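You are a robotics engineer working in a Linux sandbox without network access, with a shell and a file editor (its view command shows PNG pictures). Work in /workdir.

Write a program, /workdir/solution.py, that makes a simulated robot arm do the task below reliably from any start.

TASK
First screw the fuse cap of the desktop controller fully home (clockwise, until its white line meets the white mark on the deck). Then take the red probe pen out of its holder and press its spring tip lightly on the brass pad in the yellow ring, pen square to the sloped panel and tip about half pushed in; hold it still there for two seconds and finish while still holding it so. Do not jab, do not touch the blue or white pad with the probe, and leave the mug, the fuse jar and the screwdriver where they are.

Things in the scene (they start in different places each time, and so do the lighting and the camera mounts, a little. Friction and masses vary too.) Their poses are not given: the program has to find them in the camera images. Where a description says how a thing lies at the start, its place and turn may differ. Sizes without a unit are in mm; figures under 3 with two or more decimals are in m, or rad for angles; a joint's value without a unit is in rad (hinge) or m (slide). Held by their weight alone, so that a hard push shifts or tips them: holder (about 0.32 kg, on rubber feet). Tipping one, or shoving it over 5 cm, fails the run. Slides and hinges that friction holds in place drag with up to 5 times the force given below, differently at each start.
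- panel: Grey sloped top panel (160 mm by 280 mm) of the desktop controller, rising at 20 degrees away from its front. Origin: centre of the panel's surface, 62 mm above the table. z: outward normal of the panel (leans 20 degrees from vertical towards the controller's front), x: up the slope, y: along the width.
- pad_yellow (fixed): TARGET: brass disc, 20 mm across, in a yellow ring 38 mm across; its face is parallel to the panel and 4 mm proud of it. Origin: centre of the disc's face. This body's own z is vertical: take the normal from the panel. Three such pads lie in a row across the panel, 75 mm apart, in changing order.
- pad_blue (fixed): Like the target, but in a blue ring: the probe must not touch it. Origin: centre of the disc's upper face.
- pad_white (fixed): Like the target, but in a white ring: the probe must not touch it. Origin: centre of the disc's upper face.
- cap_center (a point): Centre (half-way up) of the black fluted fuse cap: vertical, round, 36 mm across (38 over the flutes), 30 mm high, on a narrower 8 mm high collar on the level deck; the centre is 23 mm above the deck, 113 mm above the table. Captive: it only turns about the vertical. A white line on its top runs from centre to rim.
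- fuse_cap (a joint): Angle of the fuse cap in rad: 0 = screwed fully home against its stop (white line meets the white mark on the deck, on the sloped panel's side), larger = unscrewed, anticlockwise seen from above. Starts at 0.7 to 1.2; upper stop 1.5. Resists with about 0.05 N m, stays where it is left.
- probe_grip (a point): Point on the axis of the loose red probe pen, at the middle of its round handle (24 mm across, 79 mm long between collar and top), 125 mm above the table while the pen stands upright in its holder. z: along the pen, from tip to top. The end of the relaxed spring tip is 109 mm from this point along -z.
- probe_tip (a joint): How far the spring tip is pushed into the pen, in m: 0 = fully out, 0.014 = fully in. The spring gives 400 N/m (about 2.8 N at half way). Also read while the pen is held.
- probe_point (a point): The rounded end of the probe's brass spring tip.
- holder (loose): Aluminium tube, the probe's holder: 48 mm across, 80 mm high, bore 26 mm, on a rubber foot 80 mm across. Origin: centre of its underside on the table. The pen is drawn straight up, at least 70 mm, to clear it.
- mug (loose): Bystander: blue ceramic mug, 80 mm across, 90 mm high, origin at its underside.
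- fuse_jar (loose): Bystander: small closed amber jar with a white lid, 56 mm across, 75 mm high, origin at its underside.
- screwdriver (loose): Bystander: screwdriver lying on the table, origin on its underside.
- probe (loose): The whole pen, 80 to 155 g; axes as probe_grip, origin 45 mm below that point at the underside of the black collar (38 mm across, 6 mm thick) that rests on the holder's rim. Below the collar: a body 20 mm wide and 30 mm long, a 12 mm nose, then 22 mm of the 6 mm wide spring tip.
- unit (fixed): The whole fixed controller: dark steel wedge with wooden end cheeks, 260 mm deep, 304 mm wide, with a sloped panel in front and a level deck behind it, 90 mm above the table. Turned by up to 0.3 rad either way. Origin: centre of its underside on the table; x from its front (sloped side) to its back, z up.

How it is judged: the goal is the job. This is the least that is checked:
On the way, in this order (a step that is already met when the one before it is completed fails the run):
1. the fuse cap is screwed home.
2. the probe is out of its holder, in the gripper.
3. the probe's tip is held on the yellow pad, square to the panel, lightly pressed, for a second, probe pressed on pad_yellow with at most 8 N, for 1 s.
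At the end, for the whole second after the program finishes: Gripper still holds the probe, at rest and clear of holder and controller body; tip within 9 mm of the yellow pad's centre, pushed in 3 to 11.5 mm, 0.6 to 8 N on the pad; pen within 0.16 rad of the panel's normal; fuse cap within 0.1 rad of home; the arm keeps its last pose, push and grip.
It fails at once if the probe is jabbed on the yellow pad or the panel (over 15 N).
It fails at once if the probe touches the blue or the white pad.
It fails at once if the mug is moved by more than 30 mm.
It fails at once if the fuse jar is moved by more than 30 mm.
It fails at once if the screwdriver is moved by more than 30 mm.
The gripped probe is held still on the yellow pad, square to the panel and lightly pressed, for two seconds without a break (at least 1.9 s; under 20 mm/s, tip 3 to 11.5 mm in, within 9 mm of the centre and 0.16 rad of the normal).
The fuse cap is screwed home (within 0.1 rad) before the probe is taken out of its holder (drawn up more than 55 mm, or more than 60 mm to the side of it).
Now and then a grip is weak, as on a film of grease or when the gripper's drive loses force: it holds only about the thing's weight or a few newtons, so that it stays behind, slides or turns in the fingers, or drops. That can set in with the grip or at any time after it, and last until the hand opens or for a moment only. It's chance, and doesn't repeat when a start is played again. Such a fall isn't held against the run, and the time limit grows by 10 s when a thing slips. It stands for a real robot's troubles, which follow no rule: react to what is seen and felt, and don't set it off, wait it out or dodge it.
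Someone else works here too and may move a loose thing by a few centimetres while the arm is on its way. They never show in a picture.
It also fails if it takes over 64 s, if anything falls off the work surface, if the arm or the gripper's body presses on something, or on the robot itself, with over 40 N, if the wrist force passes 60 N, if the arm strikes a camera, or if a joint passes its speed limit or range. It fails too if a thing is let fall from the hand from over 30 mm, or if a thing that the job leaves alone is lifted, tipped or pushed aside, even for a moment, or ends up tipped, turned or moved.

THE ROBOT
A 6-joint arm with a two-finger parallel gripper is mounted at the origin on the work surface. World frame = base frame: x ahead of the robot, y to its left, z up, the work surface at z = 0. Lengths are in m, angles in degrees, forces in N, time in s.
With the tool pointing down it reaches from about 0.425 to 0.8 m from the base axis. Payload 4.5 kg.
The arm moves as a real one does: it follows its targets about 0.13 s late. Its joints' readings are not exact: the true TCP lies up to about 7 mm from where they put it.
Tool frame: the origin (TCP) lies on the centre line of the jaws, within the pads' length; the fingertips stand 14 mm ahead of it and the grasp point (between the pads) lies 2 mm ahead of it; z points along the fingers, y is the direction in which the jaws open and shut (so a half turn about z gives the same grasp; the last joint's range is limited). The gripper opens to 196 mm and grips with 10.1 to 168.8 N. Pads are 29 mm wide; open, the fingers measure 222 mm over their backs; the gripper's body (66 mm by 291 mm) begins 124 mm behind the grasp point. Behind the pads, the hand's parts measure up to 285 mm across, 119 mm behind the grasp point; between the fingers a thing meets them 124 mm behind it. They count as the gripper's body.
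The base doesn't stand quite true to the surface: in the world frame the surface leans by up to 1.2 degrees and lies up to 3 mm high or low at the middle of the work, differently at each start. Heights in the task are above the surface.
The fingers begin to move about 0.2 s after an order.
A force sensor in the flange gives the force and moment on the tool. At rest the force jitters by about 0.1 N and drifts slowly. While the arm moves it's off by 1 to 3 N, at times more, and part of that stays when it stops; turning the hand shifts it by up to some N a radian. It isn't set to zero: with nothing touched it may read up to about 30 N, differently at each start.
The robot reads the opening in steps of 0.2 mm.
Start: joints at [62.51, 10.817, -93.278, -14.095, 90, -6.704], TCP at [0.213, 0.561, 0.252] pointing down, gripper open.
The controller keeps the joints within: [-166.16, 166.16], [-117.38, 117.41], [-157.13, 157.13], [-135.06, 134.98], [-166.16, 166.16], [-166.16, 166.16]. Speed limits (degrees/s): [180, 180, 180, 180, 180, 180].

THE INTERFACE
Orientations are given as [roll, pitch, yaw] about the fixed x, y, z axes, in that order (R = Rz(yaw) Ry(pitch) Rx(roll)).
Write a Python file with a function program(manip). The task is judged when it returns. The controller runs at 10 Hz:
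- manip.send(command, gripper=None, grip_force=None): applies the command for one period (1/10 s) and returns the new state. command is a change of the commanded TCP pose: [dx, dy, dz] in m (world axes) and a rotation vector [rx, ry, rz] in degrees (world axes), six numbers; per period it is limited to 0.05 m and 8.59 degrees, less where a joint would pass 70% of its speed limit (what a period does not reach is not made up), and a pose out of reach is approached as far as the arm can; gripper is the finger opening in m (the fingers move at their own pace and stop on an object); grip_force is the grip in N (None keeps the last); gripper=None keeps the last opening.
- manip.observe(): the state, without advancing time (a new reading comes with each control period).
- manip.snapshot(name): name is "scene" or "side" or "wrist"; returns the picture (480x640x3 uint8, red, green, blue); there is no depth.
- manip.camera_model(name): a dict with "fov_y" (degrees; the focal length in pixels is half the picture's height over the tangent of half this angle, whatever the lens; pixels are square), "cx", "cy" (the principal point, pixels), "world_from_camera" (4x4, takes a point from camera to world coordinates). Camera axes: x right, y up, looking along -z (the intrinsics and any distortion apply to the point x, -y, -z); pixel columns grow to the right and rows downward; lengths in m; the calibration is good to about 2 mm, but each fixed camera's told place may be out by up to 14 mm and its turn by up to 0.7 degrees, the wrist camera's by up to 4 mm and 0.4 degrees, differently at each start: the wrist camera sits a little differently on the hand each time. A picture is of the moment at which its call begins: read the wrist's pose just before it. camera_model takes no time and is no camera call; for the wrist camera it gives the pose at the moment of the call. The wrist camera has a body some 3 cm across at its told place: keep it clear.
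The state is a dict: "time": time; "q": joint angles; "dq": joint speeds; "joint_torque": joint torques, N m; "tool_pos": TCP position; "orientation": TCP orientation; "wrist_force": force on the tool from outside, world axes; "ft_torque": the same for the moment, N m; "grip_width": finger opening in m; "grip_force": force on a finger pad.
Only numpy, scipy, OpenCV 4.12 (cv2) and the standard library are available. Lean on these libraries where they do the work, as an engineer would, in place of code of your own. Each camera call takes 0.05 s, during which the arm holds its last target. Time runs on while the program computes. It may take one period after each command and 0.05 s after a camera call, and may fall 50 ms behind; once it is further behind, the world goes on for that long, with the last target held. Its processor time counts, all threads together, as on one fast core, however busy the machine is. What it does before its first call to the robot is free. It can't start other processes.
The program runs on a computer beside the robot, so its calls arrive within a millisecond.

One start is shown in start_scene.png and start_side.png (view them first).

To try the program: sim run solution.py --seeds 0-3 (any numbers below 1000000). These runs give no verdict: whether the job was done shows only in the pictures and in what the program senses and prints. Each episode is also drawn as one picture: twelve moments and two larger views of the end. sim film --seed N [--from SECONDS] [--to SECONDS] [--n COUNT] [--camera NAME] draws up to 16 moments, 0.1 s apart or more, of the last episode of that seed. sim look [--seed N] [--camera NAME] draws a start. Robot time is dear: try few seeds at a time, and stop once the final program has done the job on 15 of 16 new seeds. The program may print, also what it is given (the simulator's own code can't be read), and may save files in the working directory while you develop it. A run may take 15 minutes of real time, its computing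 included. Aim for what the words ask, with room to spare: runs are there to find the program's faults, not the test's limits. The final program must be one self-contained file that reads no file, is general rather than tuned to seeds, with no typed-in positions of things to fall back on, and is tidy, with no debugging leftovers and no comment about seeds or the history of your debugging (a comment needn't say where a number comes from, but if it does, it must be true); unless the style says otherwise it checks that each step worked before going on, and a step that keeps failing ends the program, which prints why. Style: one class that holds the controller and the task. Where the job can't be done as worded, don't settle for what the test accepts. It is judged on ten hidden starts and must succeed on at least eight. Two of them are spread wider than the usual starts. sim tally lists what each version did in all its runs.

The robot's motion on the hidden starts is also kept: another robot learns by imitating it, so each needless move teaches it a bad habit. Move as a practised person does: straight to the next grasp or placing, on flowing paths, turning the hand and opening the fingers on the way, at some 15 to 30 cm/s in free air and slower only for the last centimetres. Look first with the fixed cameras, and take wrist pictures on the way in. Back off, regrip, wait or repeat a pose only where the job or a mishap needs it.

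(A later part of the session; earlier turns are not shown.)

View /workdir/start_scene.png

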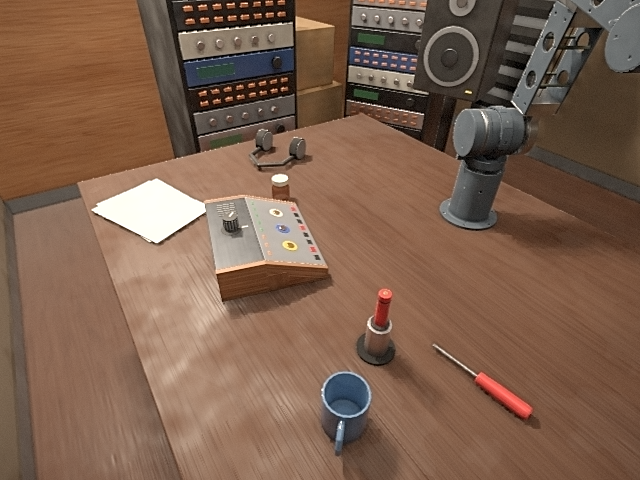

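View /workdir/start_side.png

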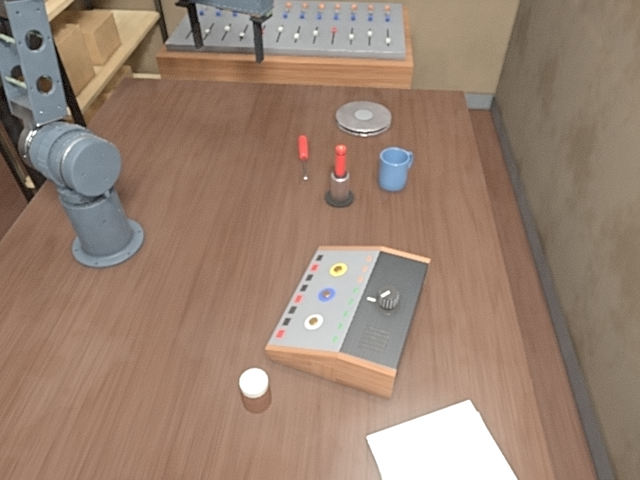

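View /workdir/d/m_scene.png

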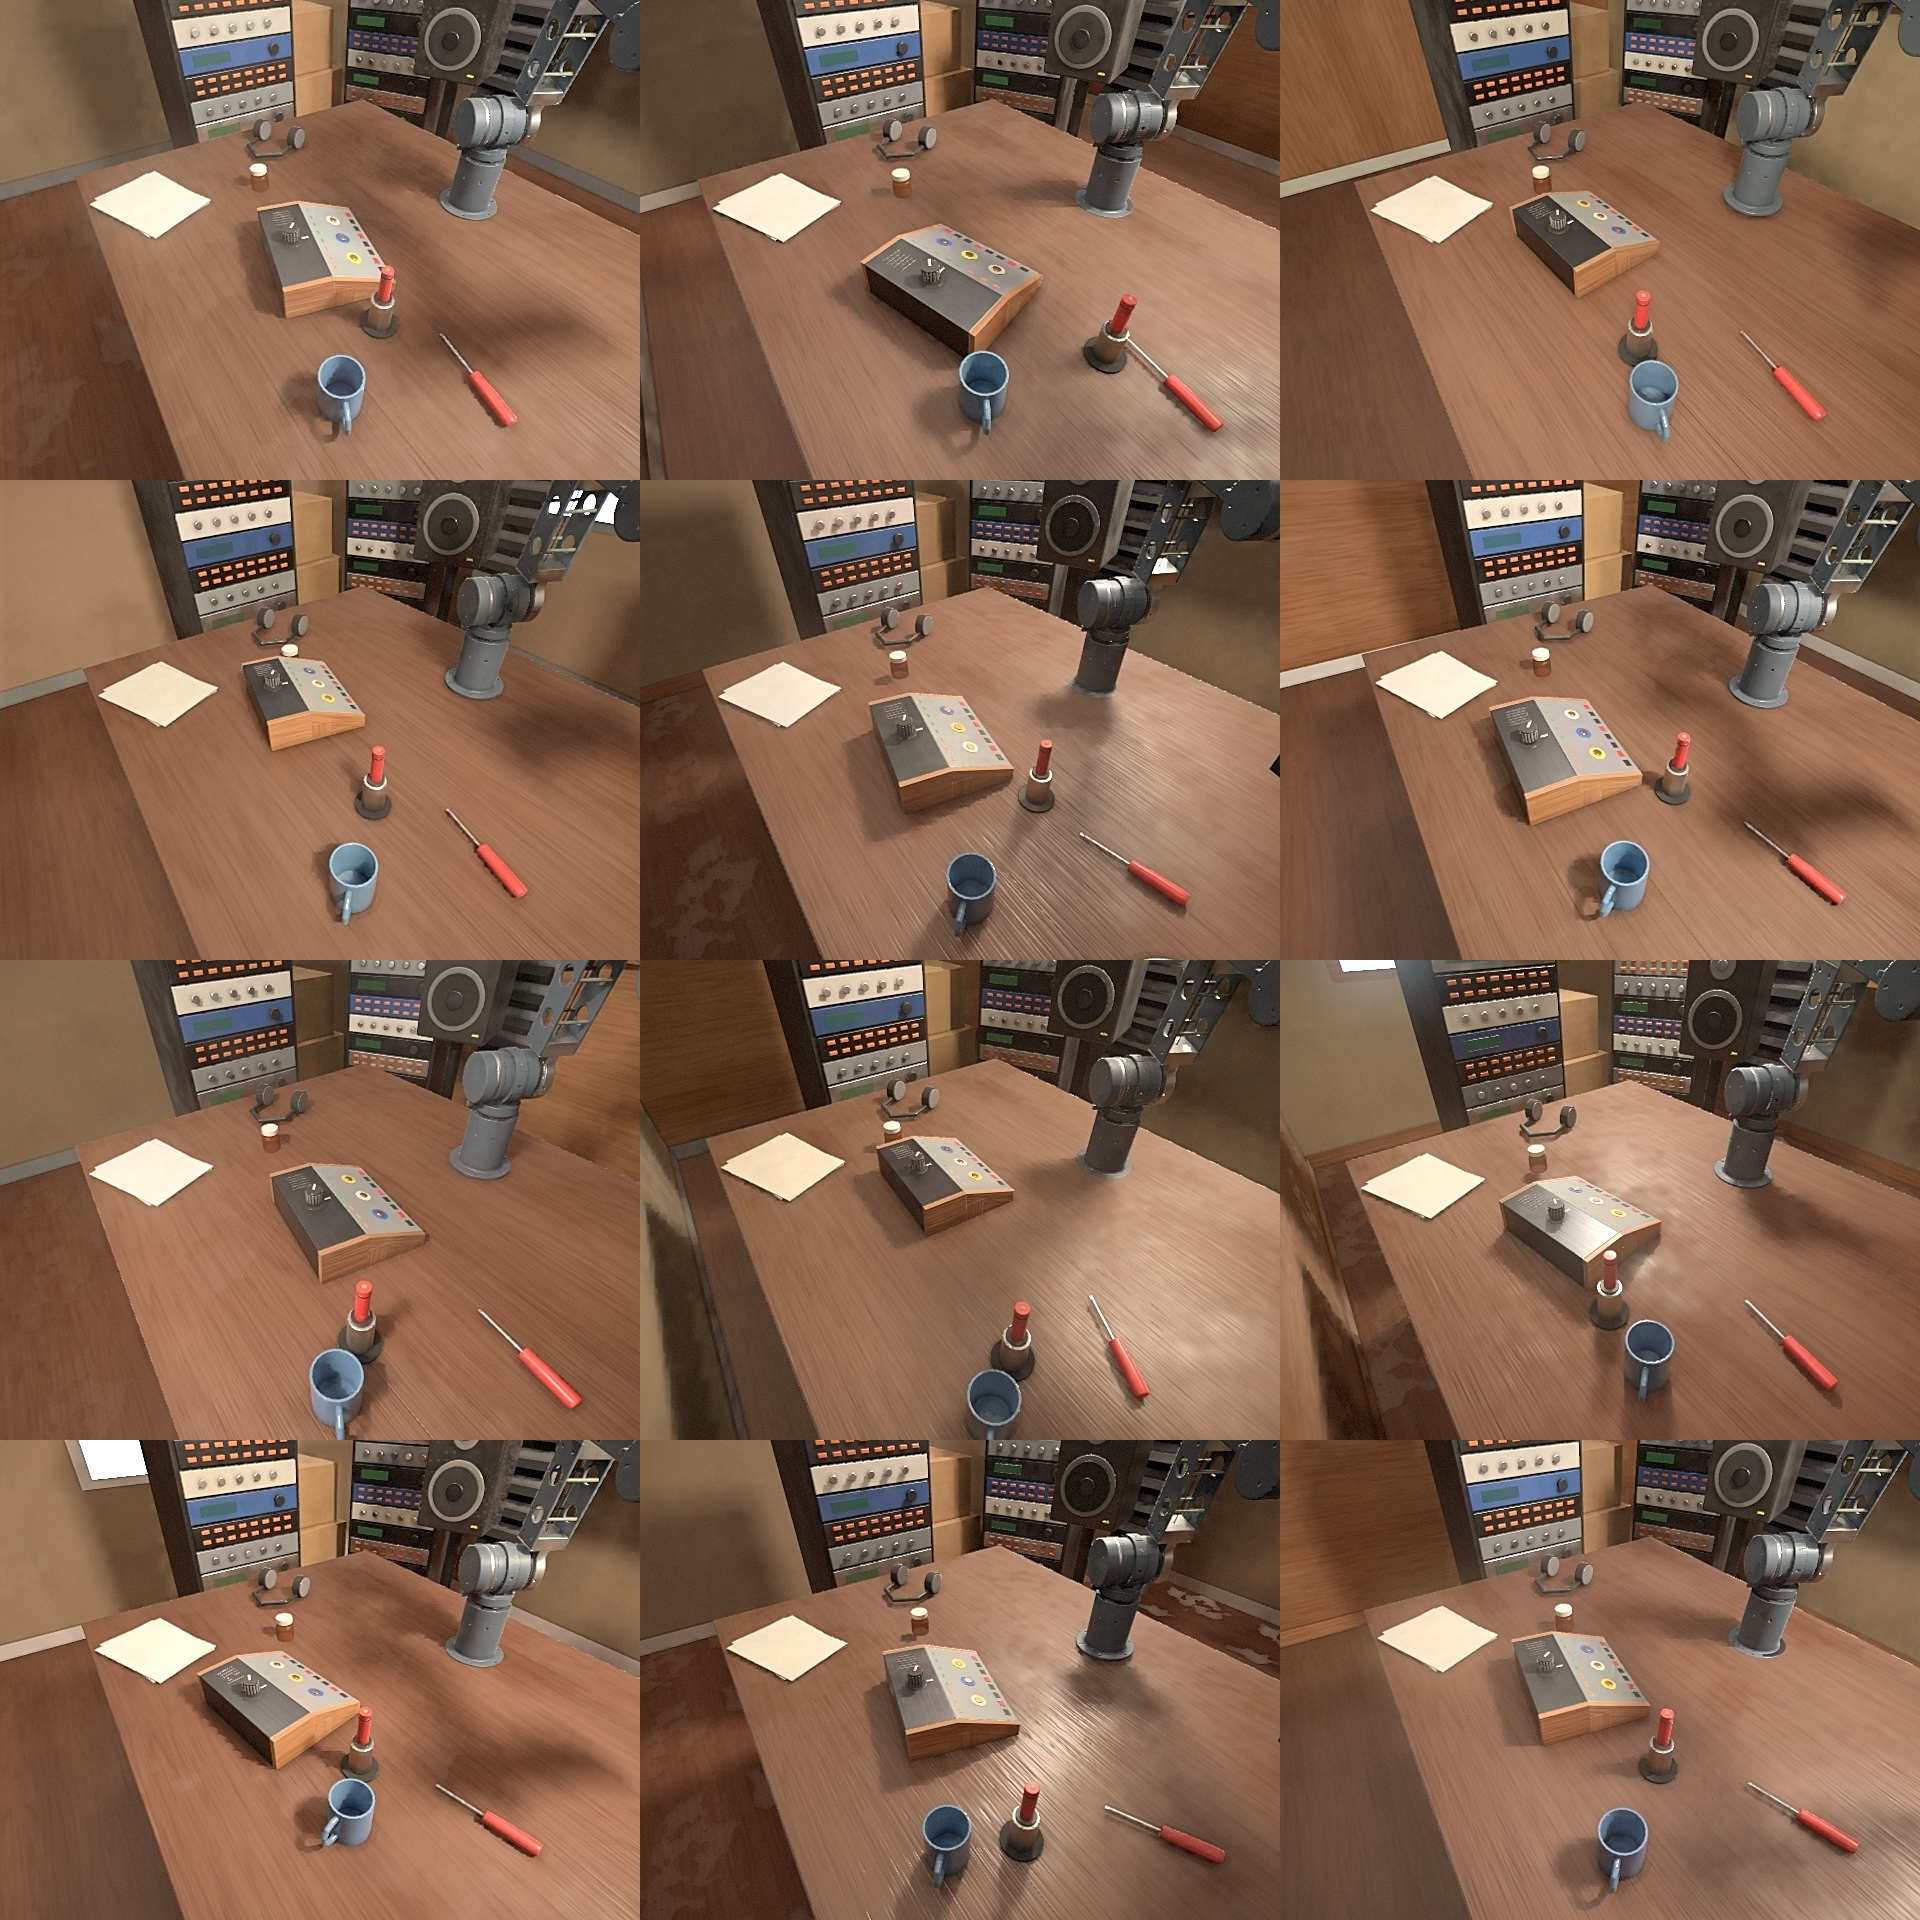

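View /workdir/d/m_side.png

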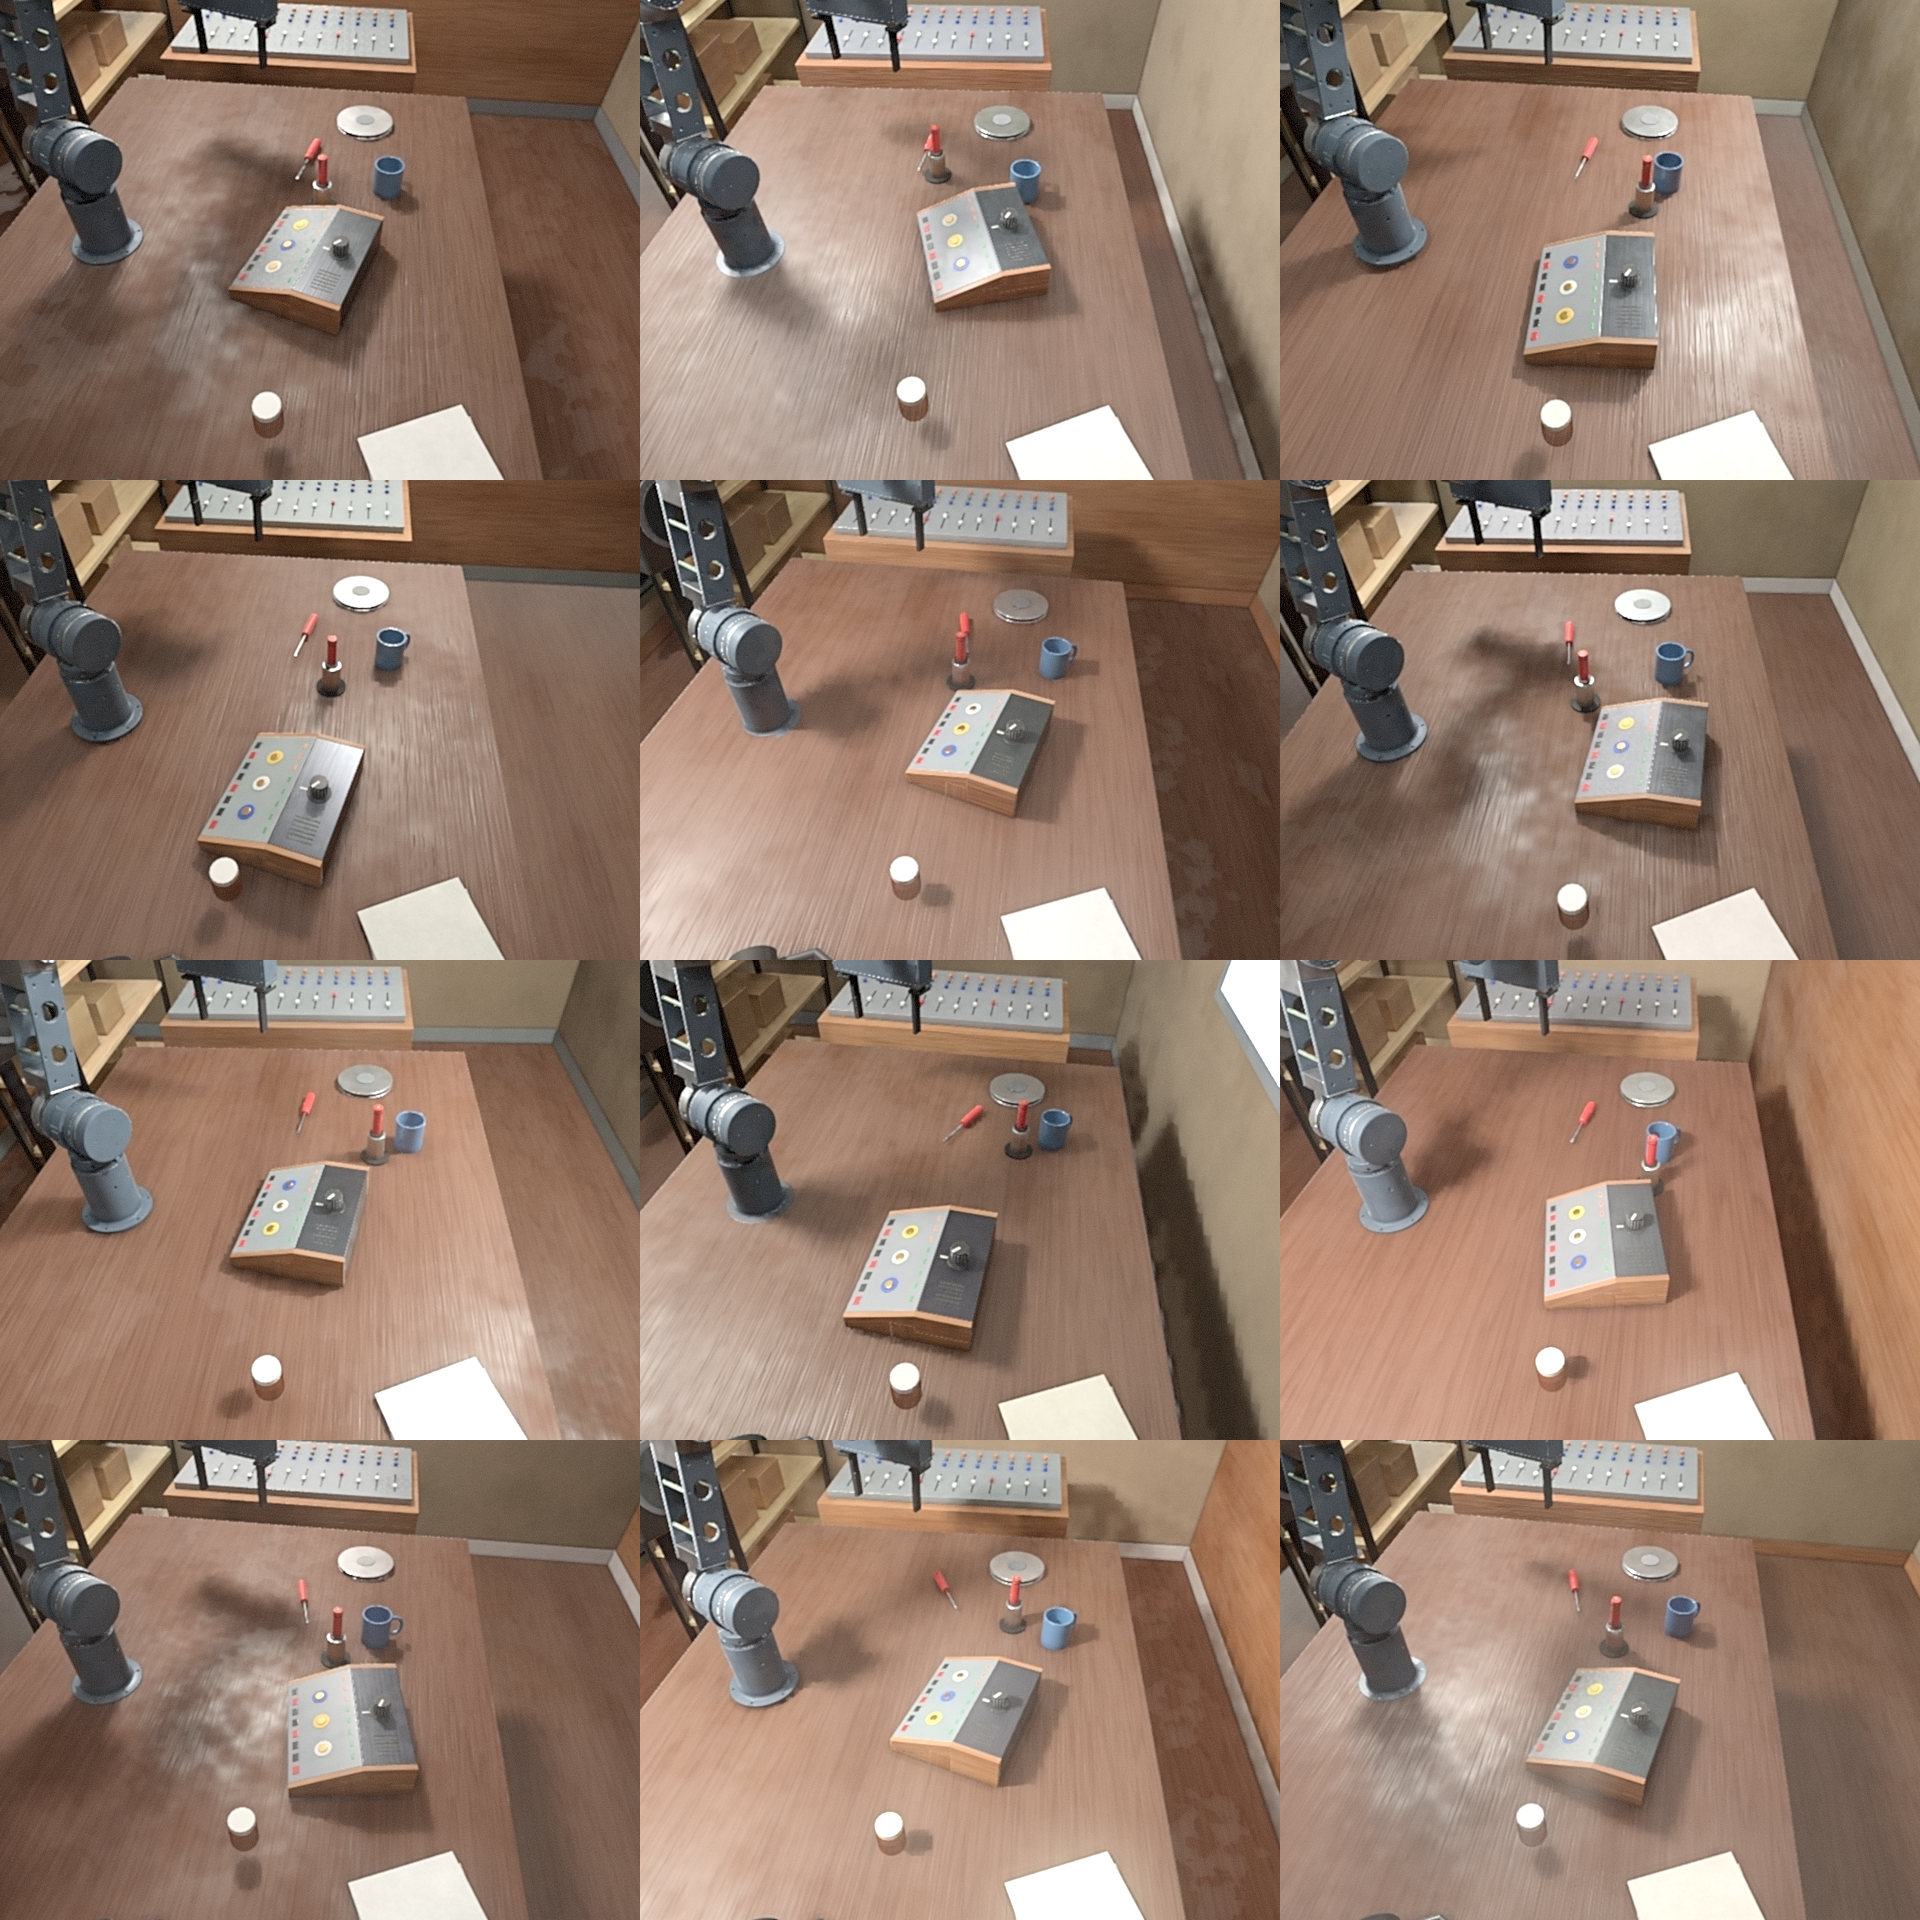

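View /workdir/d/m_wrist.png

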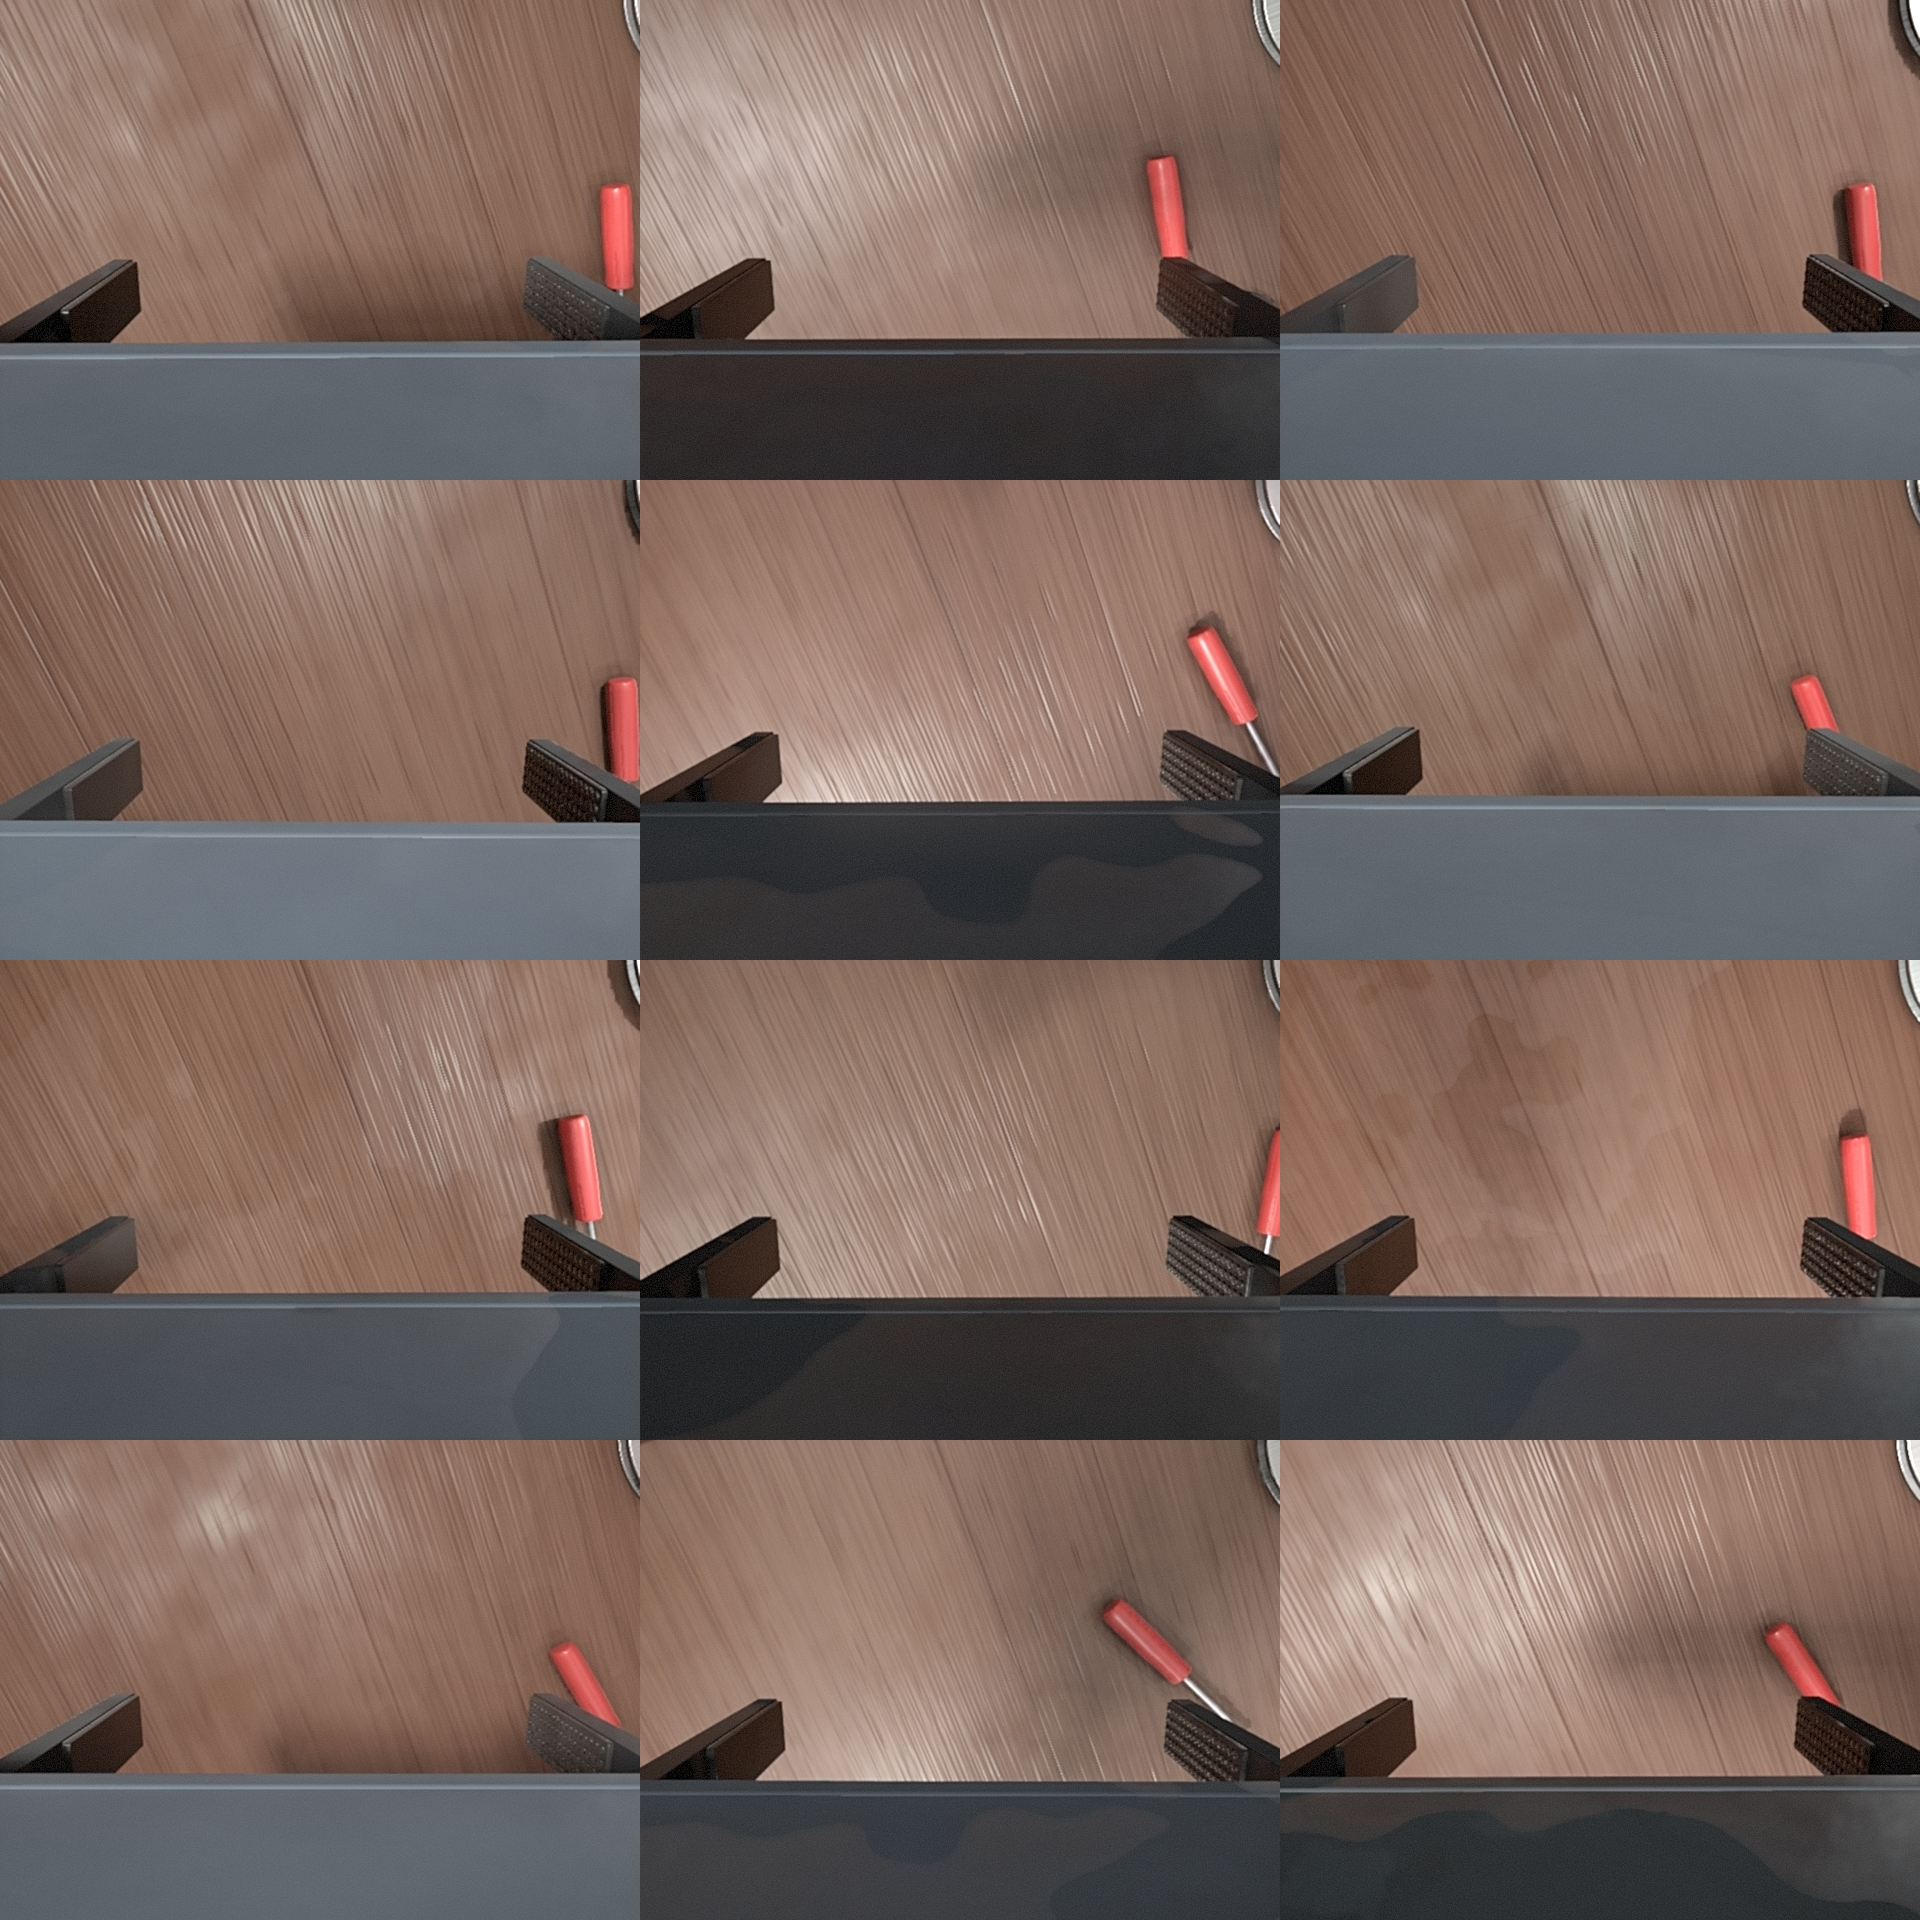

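```bash
cd /workdir; cat > cam.py <<'E'
import numpy as np,cv2,pickle
class Cam:
    def __init__(s,m,im):
        s.im=im; s.f=240/np.tan(np.radians(m['fov_y'])/2); s.c=np.array([m['cx'],m['cy']])
        T=np.array(m['world_from_camera']); s.R=T[:3,:3]@np.diag([1,-1,-1.]); s.p=T[:3,3]
    def proj(s,P):
        q=(np.asarray(P)-s.p)@s.R; return q[...,:2]/q[...,2:]*s.f+s.c
    def ray(s,uv): return s.R@np.r_[(np.asarray(uv)-s.c)/s.f,1]
    def onz(s,uv,z):
        d=s.ray(uv); return s.p+d*(z-s.p[2])/d[2]
    def rect(s,z,x0,x1,y0,y1,res):
        X,Y=np.meshgrid(np.arange(x0,x1,res),np.arange(y1,y0,-res))
        uv=s.proj(np.dstack([X,Y,X*0+z])).astype(np.float32)
        return cv2.remap(s.im,uv[...,0],uv[...,1],cv2.INTER_CUBIC)
def load(k): 
    d=pickle.load(open(f'd/st{k}.pkl','rb')); return {n:Cam(*d[n]) for n in ['scene','side','wrist']},d['s']
E
cat > t.py <<'E'
from cam import *
rows=[]
for k in [0,1,8]:
    c,s=load(k)
    rows.append(np.hstack([c[n].rect(0.066,0.3,0.9,-0.4,0.2,0.001) for n in ['scene','side']]))
cv2.imwrite('d/a.png',np.vstack(rows)[...,::-1])
c,s=load(7); a=c['scene'].im[320:440,320:420]; c,s=load(1); b=c['scene'].im[270:390,430:530]; e=c['side'].im[100:220,250:350]
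cv2.imwrite('d/b.png',cv2.resize(np.hstack([a,b,e]),None,fx=5,fy=5,interpolation=cv2.INTER_CUBIC)[...,::-1])
from scipy.spatial.transform import Rotation as Ro
R=Ro.from_euler('xyz',s['orientation'],degrees=True).as_matrix()
print(R.T@(c['wrist'].p-s['tool_pos']),R.T@c['wrist'].R,c['wrist'].f)
E
python3 t.py
```

View /workdir/d/a.png

View /workdir/d/b.png

```text
[ 0.07465079 -0.0043531  -0.2312078 ] [[-2.25575090e-04 -9.78050890e-01 -2.08366040e-01]
 [ 9.99999934e-01 -1.61120842e-04 -3.26304096e-04]
 [ 2.85569900e-04 -2.08366099e-01  9.78050861e-01]] 496.59406221066564
```

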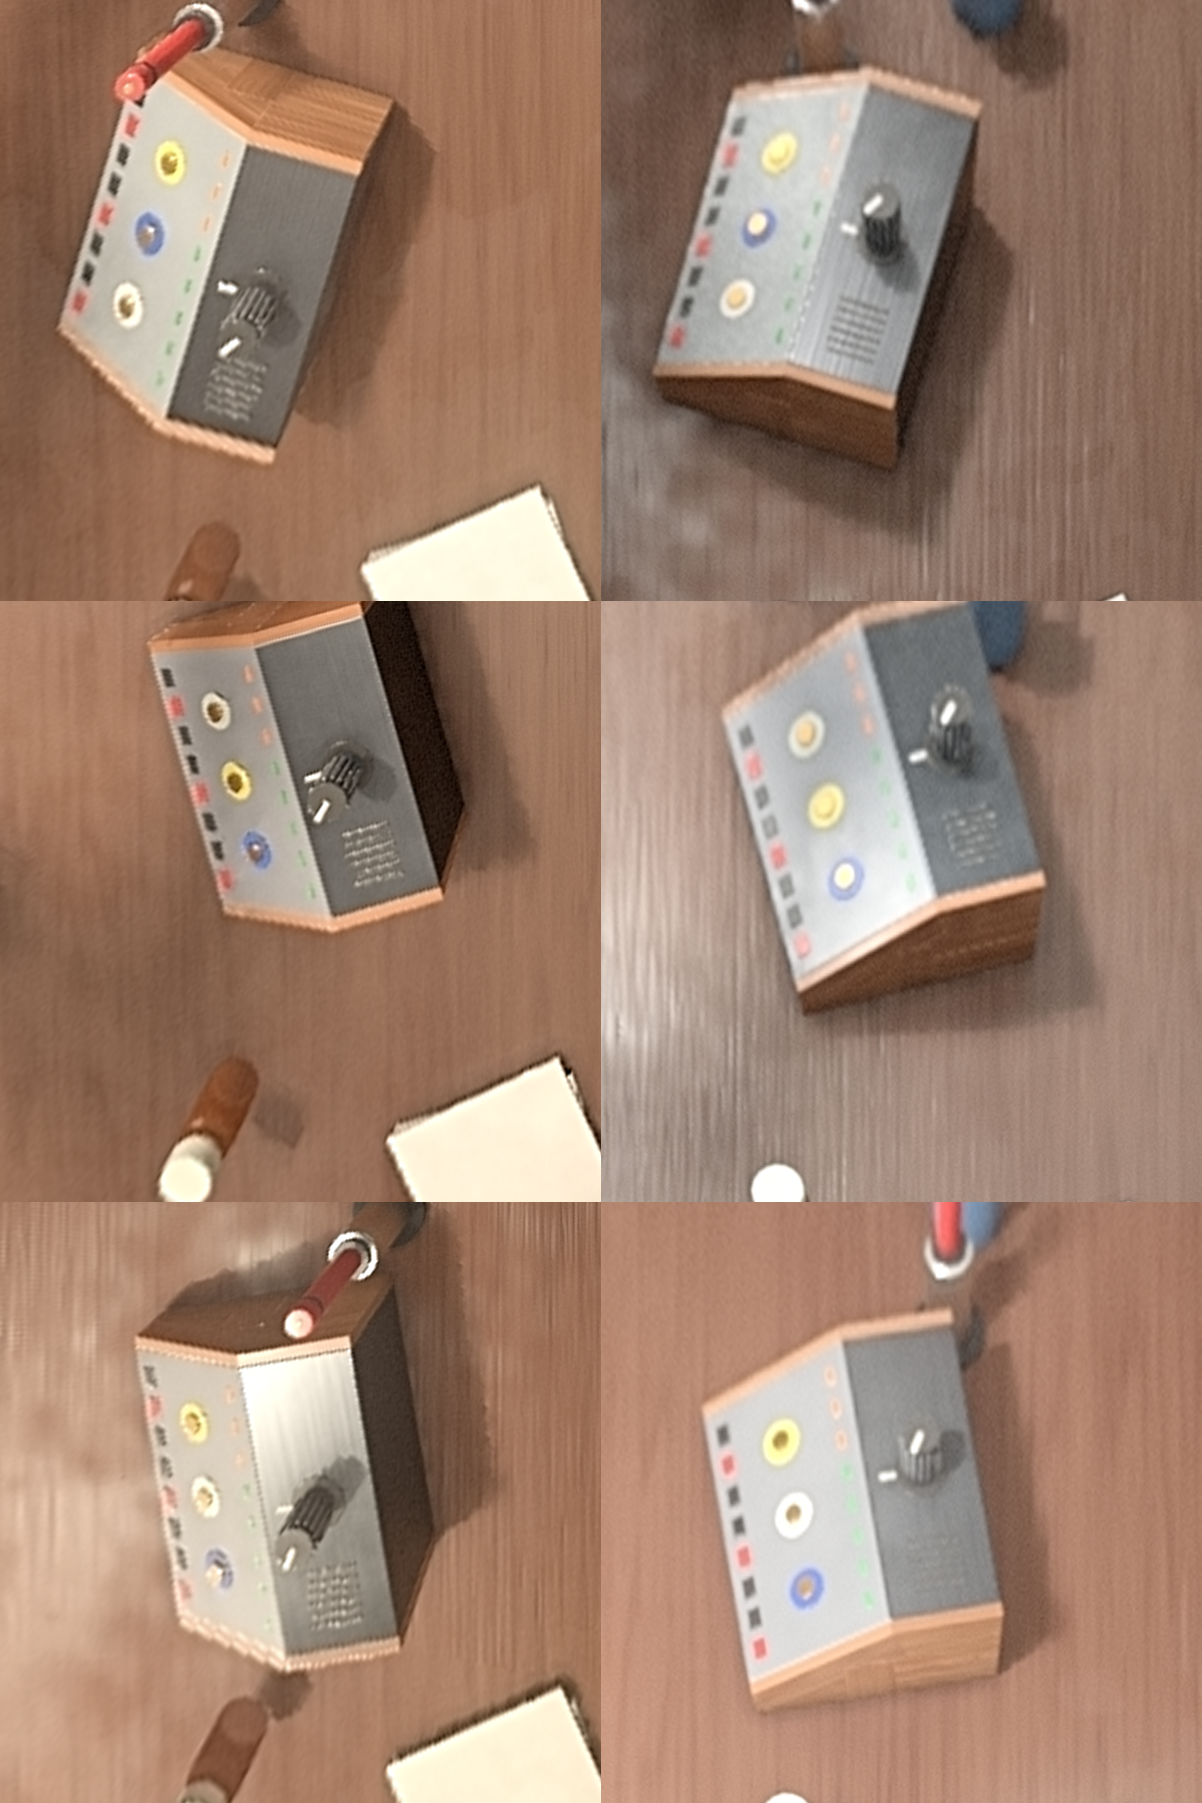

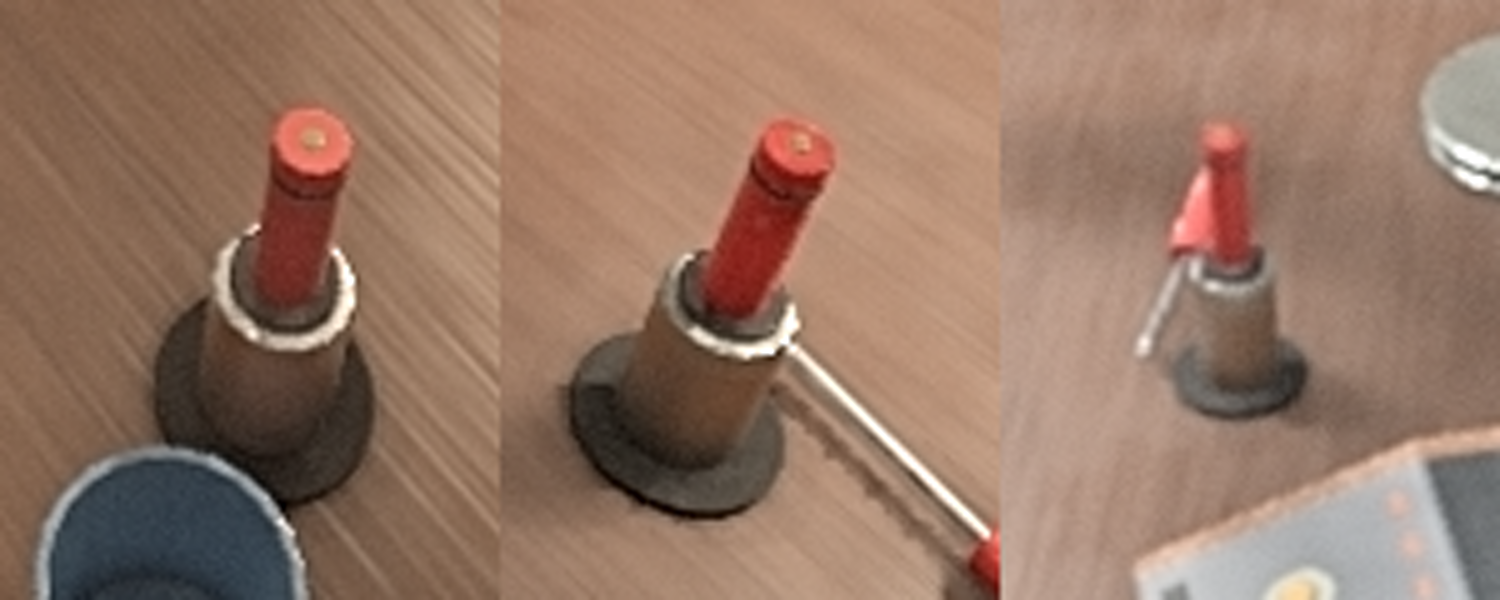

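```bash
cd /workdir; cat > coarse.py <<'E'
from cam import *
import itertools,time
from scipy import ndimage
def annulus(r0,r1,res):
    n=int(r1/res)+1; r=np.hypot(*np.mgrid[-n:n+1,-n:n+1])*res
    k=((r>=r0)&(r<=r1)).astype(np.float32); return k/k.sum()
def pads(c):
    res=0.003; xs=np.arange(0.25,0.95,res); ys=np.arange(-0.5,0.5,res)
    X,Y=np.meshgrid(xs,ys); uv=c.proj(np.dstack([X,Y,X*0+0.064])).astype(np.float32)
    im=cv2.remap(c.im,uv,None,cv2.INTER_LINEAR).astype(np.float32)
    ring=cv2.filter2D(im,-1,annulus(.011,.017,res)); out=cv2.filter2D(im,-1,annulus(.024,.032,res))
    d=ring-out
    tint=np.clip((out.max(2)-out.min(2))-30,0,None)
    yel=np.minimum(d[...,0],d[...,1])-d[...,2]
    sc={'y':yel-tint,'b':d[...,2]-d[...,0]-tint,'w':d.mean(2)-0.5*np.abs(yel)-tint}
    sc={k:np.sqrt(np.clip(v,0,None)) for k,v in sc.items()}
    best=(-1,)
    for yaw in np.arange(-.6,.61,.04):
        v=np.array([-np.sin(yaw),np.cos(yaw)])*0.075/res
        sh={(k,i):cv2.warpAffine(m,np.array([[1,0,-i*v[0]],[0,1,-i*v[1]]]),m.shape[::-1]) for k,m in sc.items() for i in(-1,0,1)}
        for o in itertools.permutations('ybw'):
            _,s,_,loc=cv2.minMaxLoc(sh[o[0],-1]+sh[o[1],0]+sh[o[2],1])
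            if s>best[0]: best=(s,xs[loc[0]],ys[loc[1]],yaw,''.join(o))
    return best
def red(im):
    f=im.astype(np.float32); return np.clip(((f[...,0]-f[...,1])/(f[...,0]+20)-0.33)/0.15,0,1)*np.clip(1-(f[...,1]-f[...,2])/(f[...,0]-f[...,1]+1e-3)*2+.4,0,1)
def penmap(c,X,Y):
    r=red(c.im)
    def at(z):
        return cv2.remap(r,c.proj(np.dstack([X,Y,X*0+z])).astype(np.float32),None,cv2.INTER_LINEAR)
    return np.mean([at(z) for z in np.linspace(.085,.17,7)],0)-.25*(at(.195)+at(.055))
def pen(cs):
    xs=np.arange(0.2,0.9,.003); ys=np.arange(-0.5,0.6,.003);X,Y=np.meshgrid(xs,ys)
    ms=[cv2.GaussianBlur(penmap(c,X,Y),(0,0),1.5) for c in cs]
    o=[]
    for a,b in((0,1),(1,0)):
        m=ms[a]+cv2.dilate(ms[b],np.ones((21,21)))
        _,s,_,l=cv2.minMaxLoc(m); o.append((ms[a][l[1],l[0]],xs[l[0]],ys[l[1]]))
    return np.round(o,3).tolist()
if __name__=='__main__':
  for k in range(12):
    c,s=load(k); t=time.time()
    for n in['scene','side']:
        b=pads(c[n]); print(k,n,np.round(b[:4],3),b[4],end=' | ')
    t1=time.time()
    print(pen([c['scene'],c['side']]),round(t1-t,2),round(time.time()-t1,2))
E
python3 coarse.py
```

```text
0 scene [18.577  0.448 -0.035 -0.28 ] wby | 0 side [15.781  0.457 -0.023 -0.28 ] wby | [[0.827, 0.509, 0.181], [0.696, 0.518, 0.193]] 0.25 0.07
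1 scene [1.7609e+01 5.3200e-01 1.6000e-02 2.8000e-01] byw | 1 side [16.515  0.517 -0.083 -0.08 ] wby | [[0.885, 0.458, 0.343], [0.763, 0.446, 0.325]] 0.24 0.06
2 scene [15.232  0.472 -0.134  0.08 ] ywb | 2 side [20.36   0.472 -0.152  0.04 ] ywb | [[0.904, 0.623, 0.208], [0.682, 0.623, 0.181]] 0.24 0.06
3 scene [14.171  0.442 -0.182 -0.24 ] bwy | 3 side [20.099  0.448 -0.206 -0.24 ] bwy | [[0.853, 0.56, 0.184], [0.694, 0.566, 0.175]] 0.24 0.06
4 scene [14.877  0.505 -0.035 -0.24 ] byw | 4 side [19.194  0.508 -0.029 -0.24 ] byw | [[0.74, 0.47, 0.208], [0.705, 0.467, 0.217]] 0.24 0.06
5 scene [20.88   0.583 -0.068 -0.12 ] wby | 5 side [17.976  0.571 -0.056 -0.12 ] wby | [[0.846, 0.479, 0.145], [0.694, 0.467, 0.157]] 0.25 0.06
6 scene [18.42   0.415 -0.02  -0.16 ] ywb | 6 side [ 2.0027e+01  4.1500e-01 -2.0000e-02 -1.6000e-01] ywb | [[0.875, 0.641, 0.247], [0.705, 0.641, 0.259]] 0.24 0.06
7 scene [14.123  0.418 -0.188 -0.08 ] bwy | 7 side [19.837  0.418 -0.167 -0.08 ] bwy | [[0.786, 0.653, 0.31], [0.78, 0.653, 0.322]] 0.25 0.06
8 scene [12.817  0.502 -0.098  0.16 ] bwy | 8 side [20.189  0.493 -0.11   0.16 ] bwy | [[0.432, 0.662, 0.16], [0.719, 0.647, 0.133]] 0.25 0.06
9 scene [16.477  0.559 -0.104  0.16 ] wyb | 9 side [15.982  0.553 -0.113  0.16 ] wyb | [[0.824, 0.569, 0.169], [0.508, 0.56, 0.154]] 0.24 0.06
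10 scene [15.453  0.484 -0.044 -0.28 ] ybw | 10 side [18.331  0.484 -0.035 -0.28 ] ybw | [[0.757, 0.626, 0.325], [0.688, 0.62, 0.334]] 0.24 0.06
11 scene [18.356  0.514 -0.086 -0.2  ] bwy | 11 side [17.094  0.508 -0.074 -0.2  ] bwy | [[0.826, 0.554, 0.205], [0.472, 0.545, 0.226]] 0.31 0.06
```

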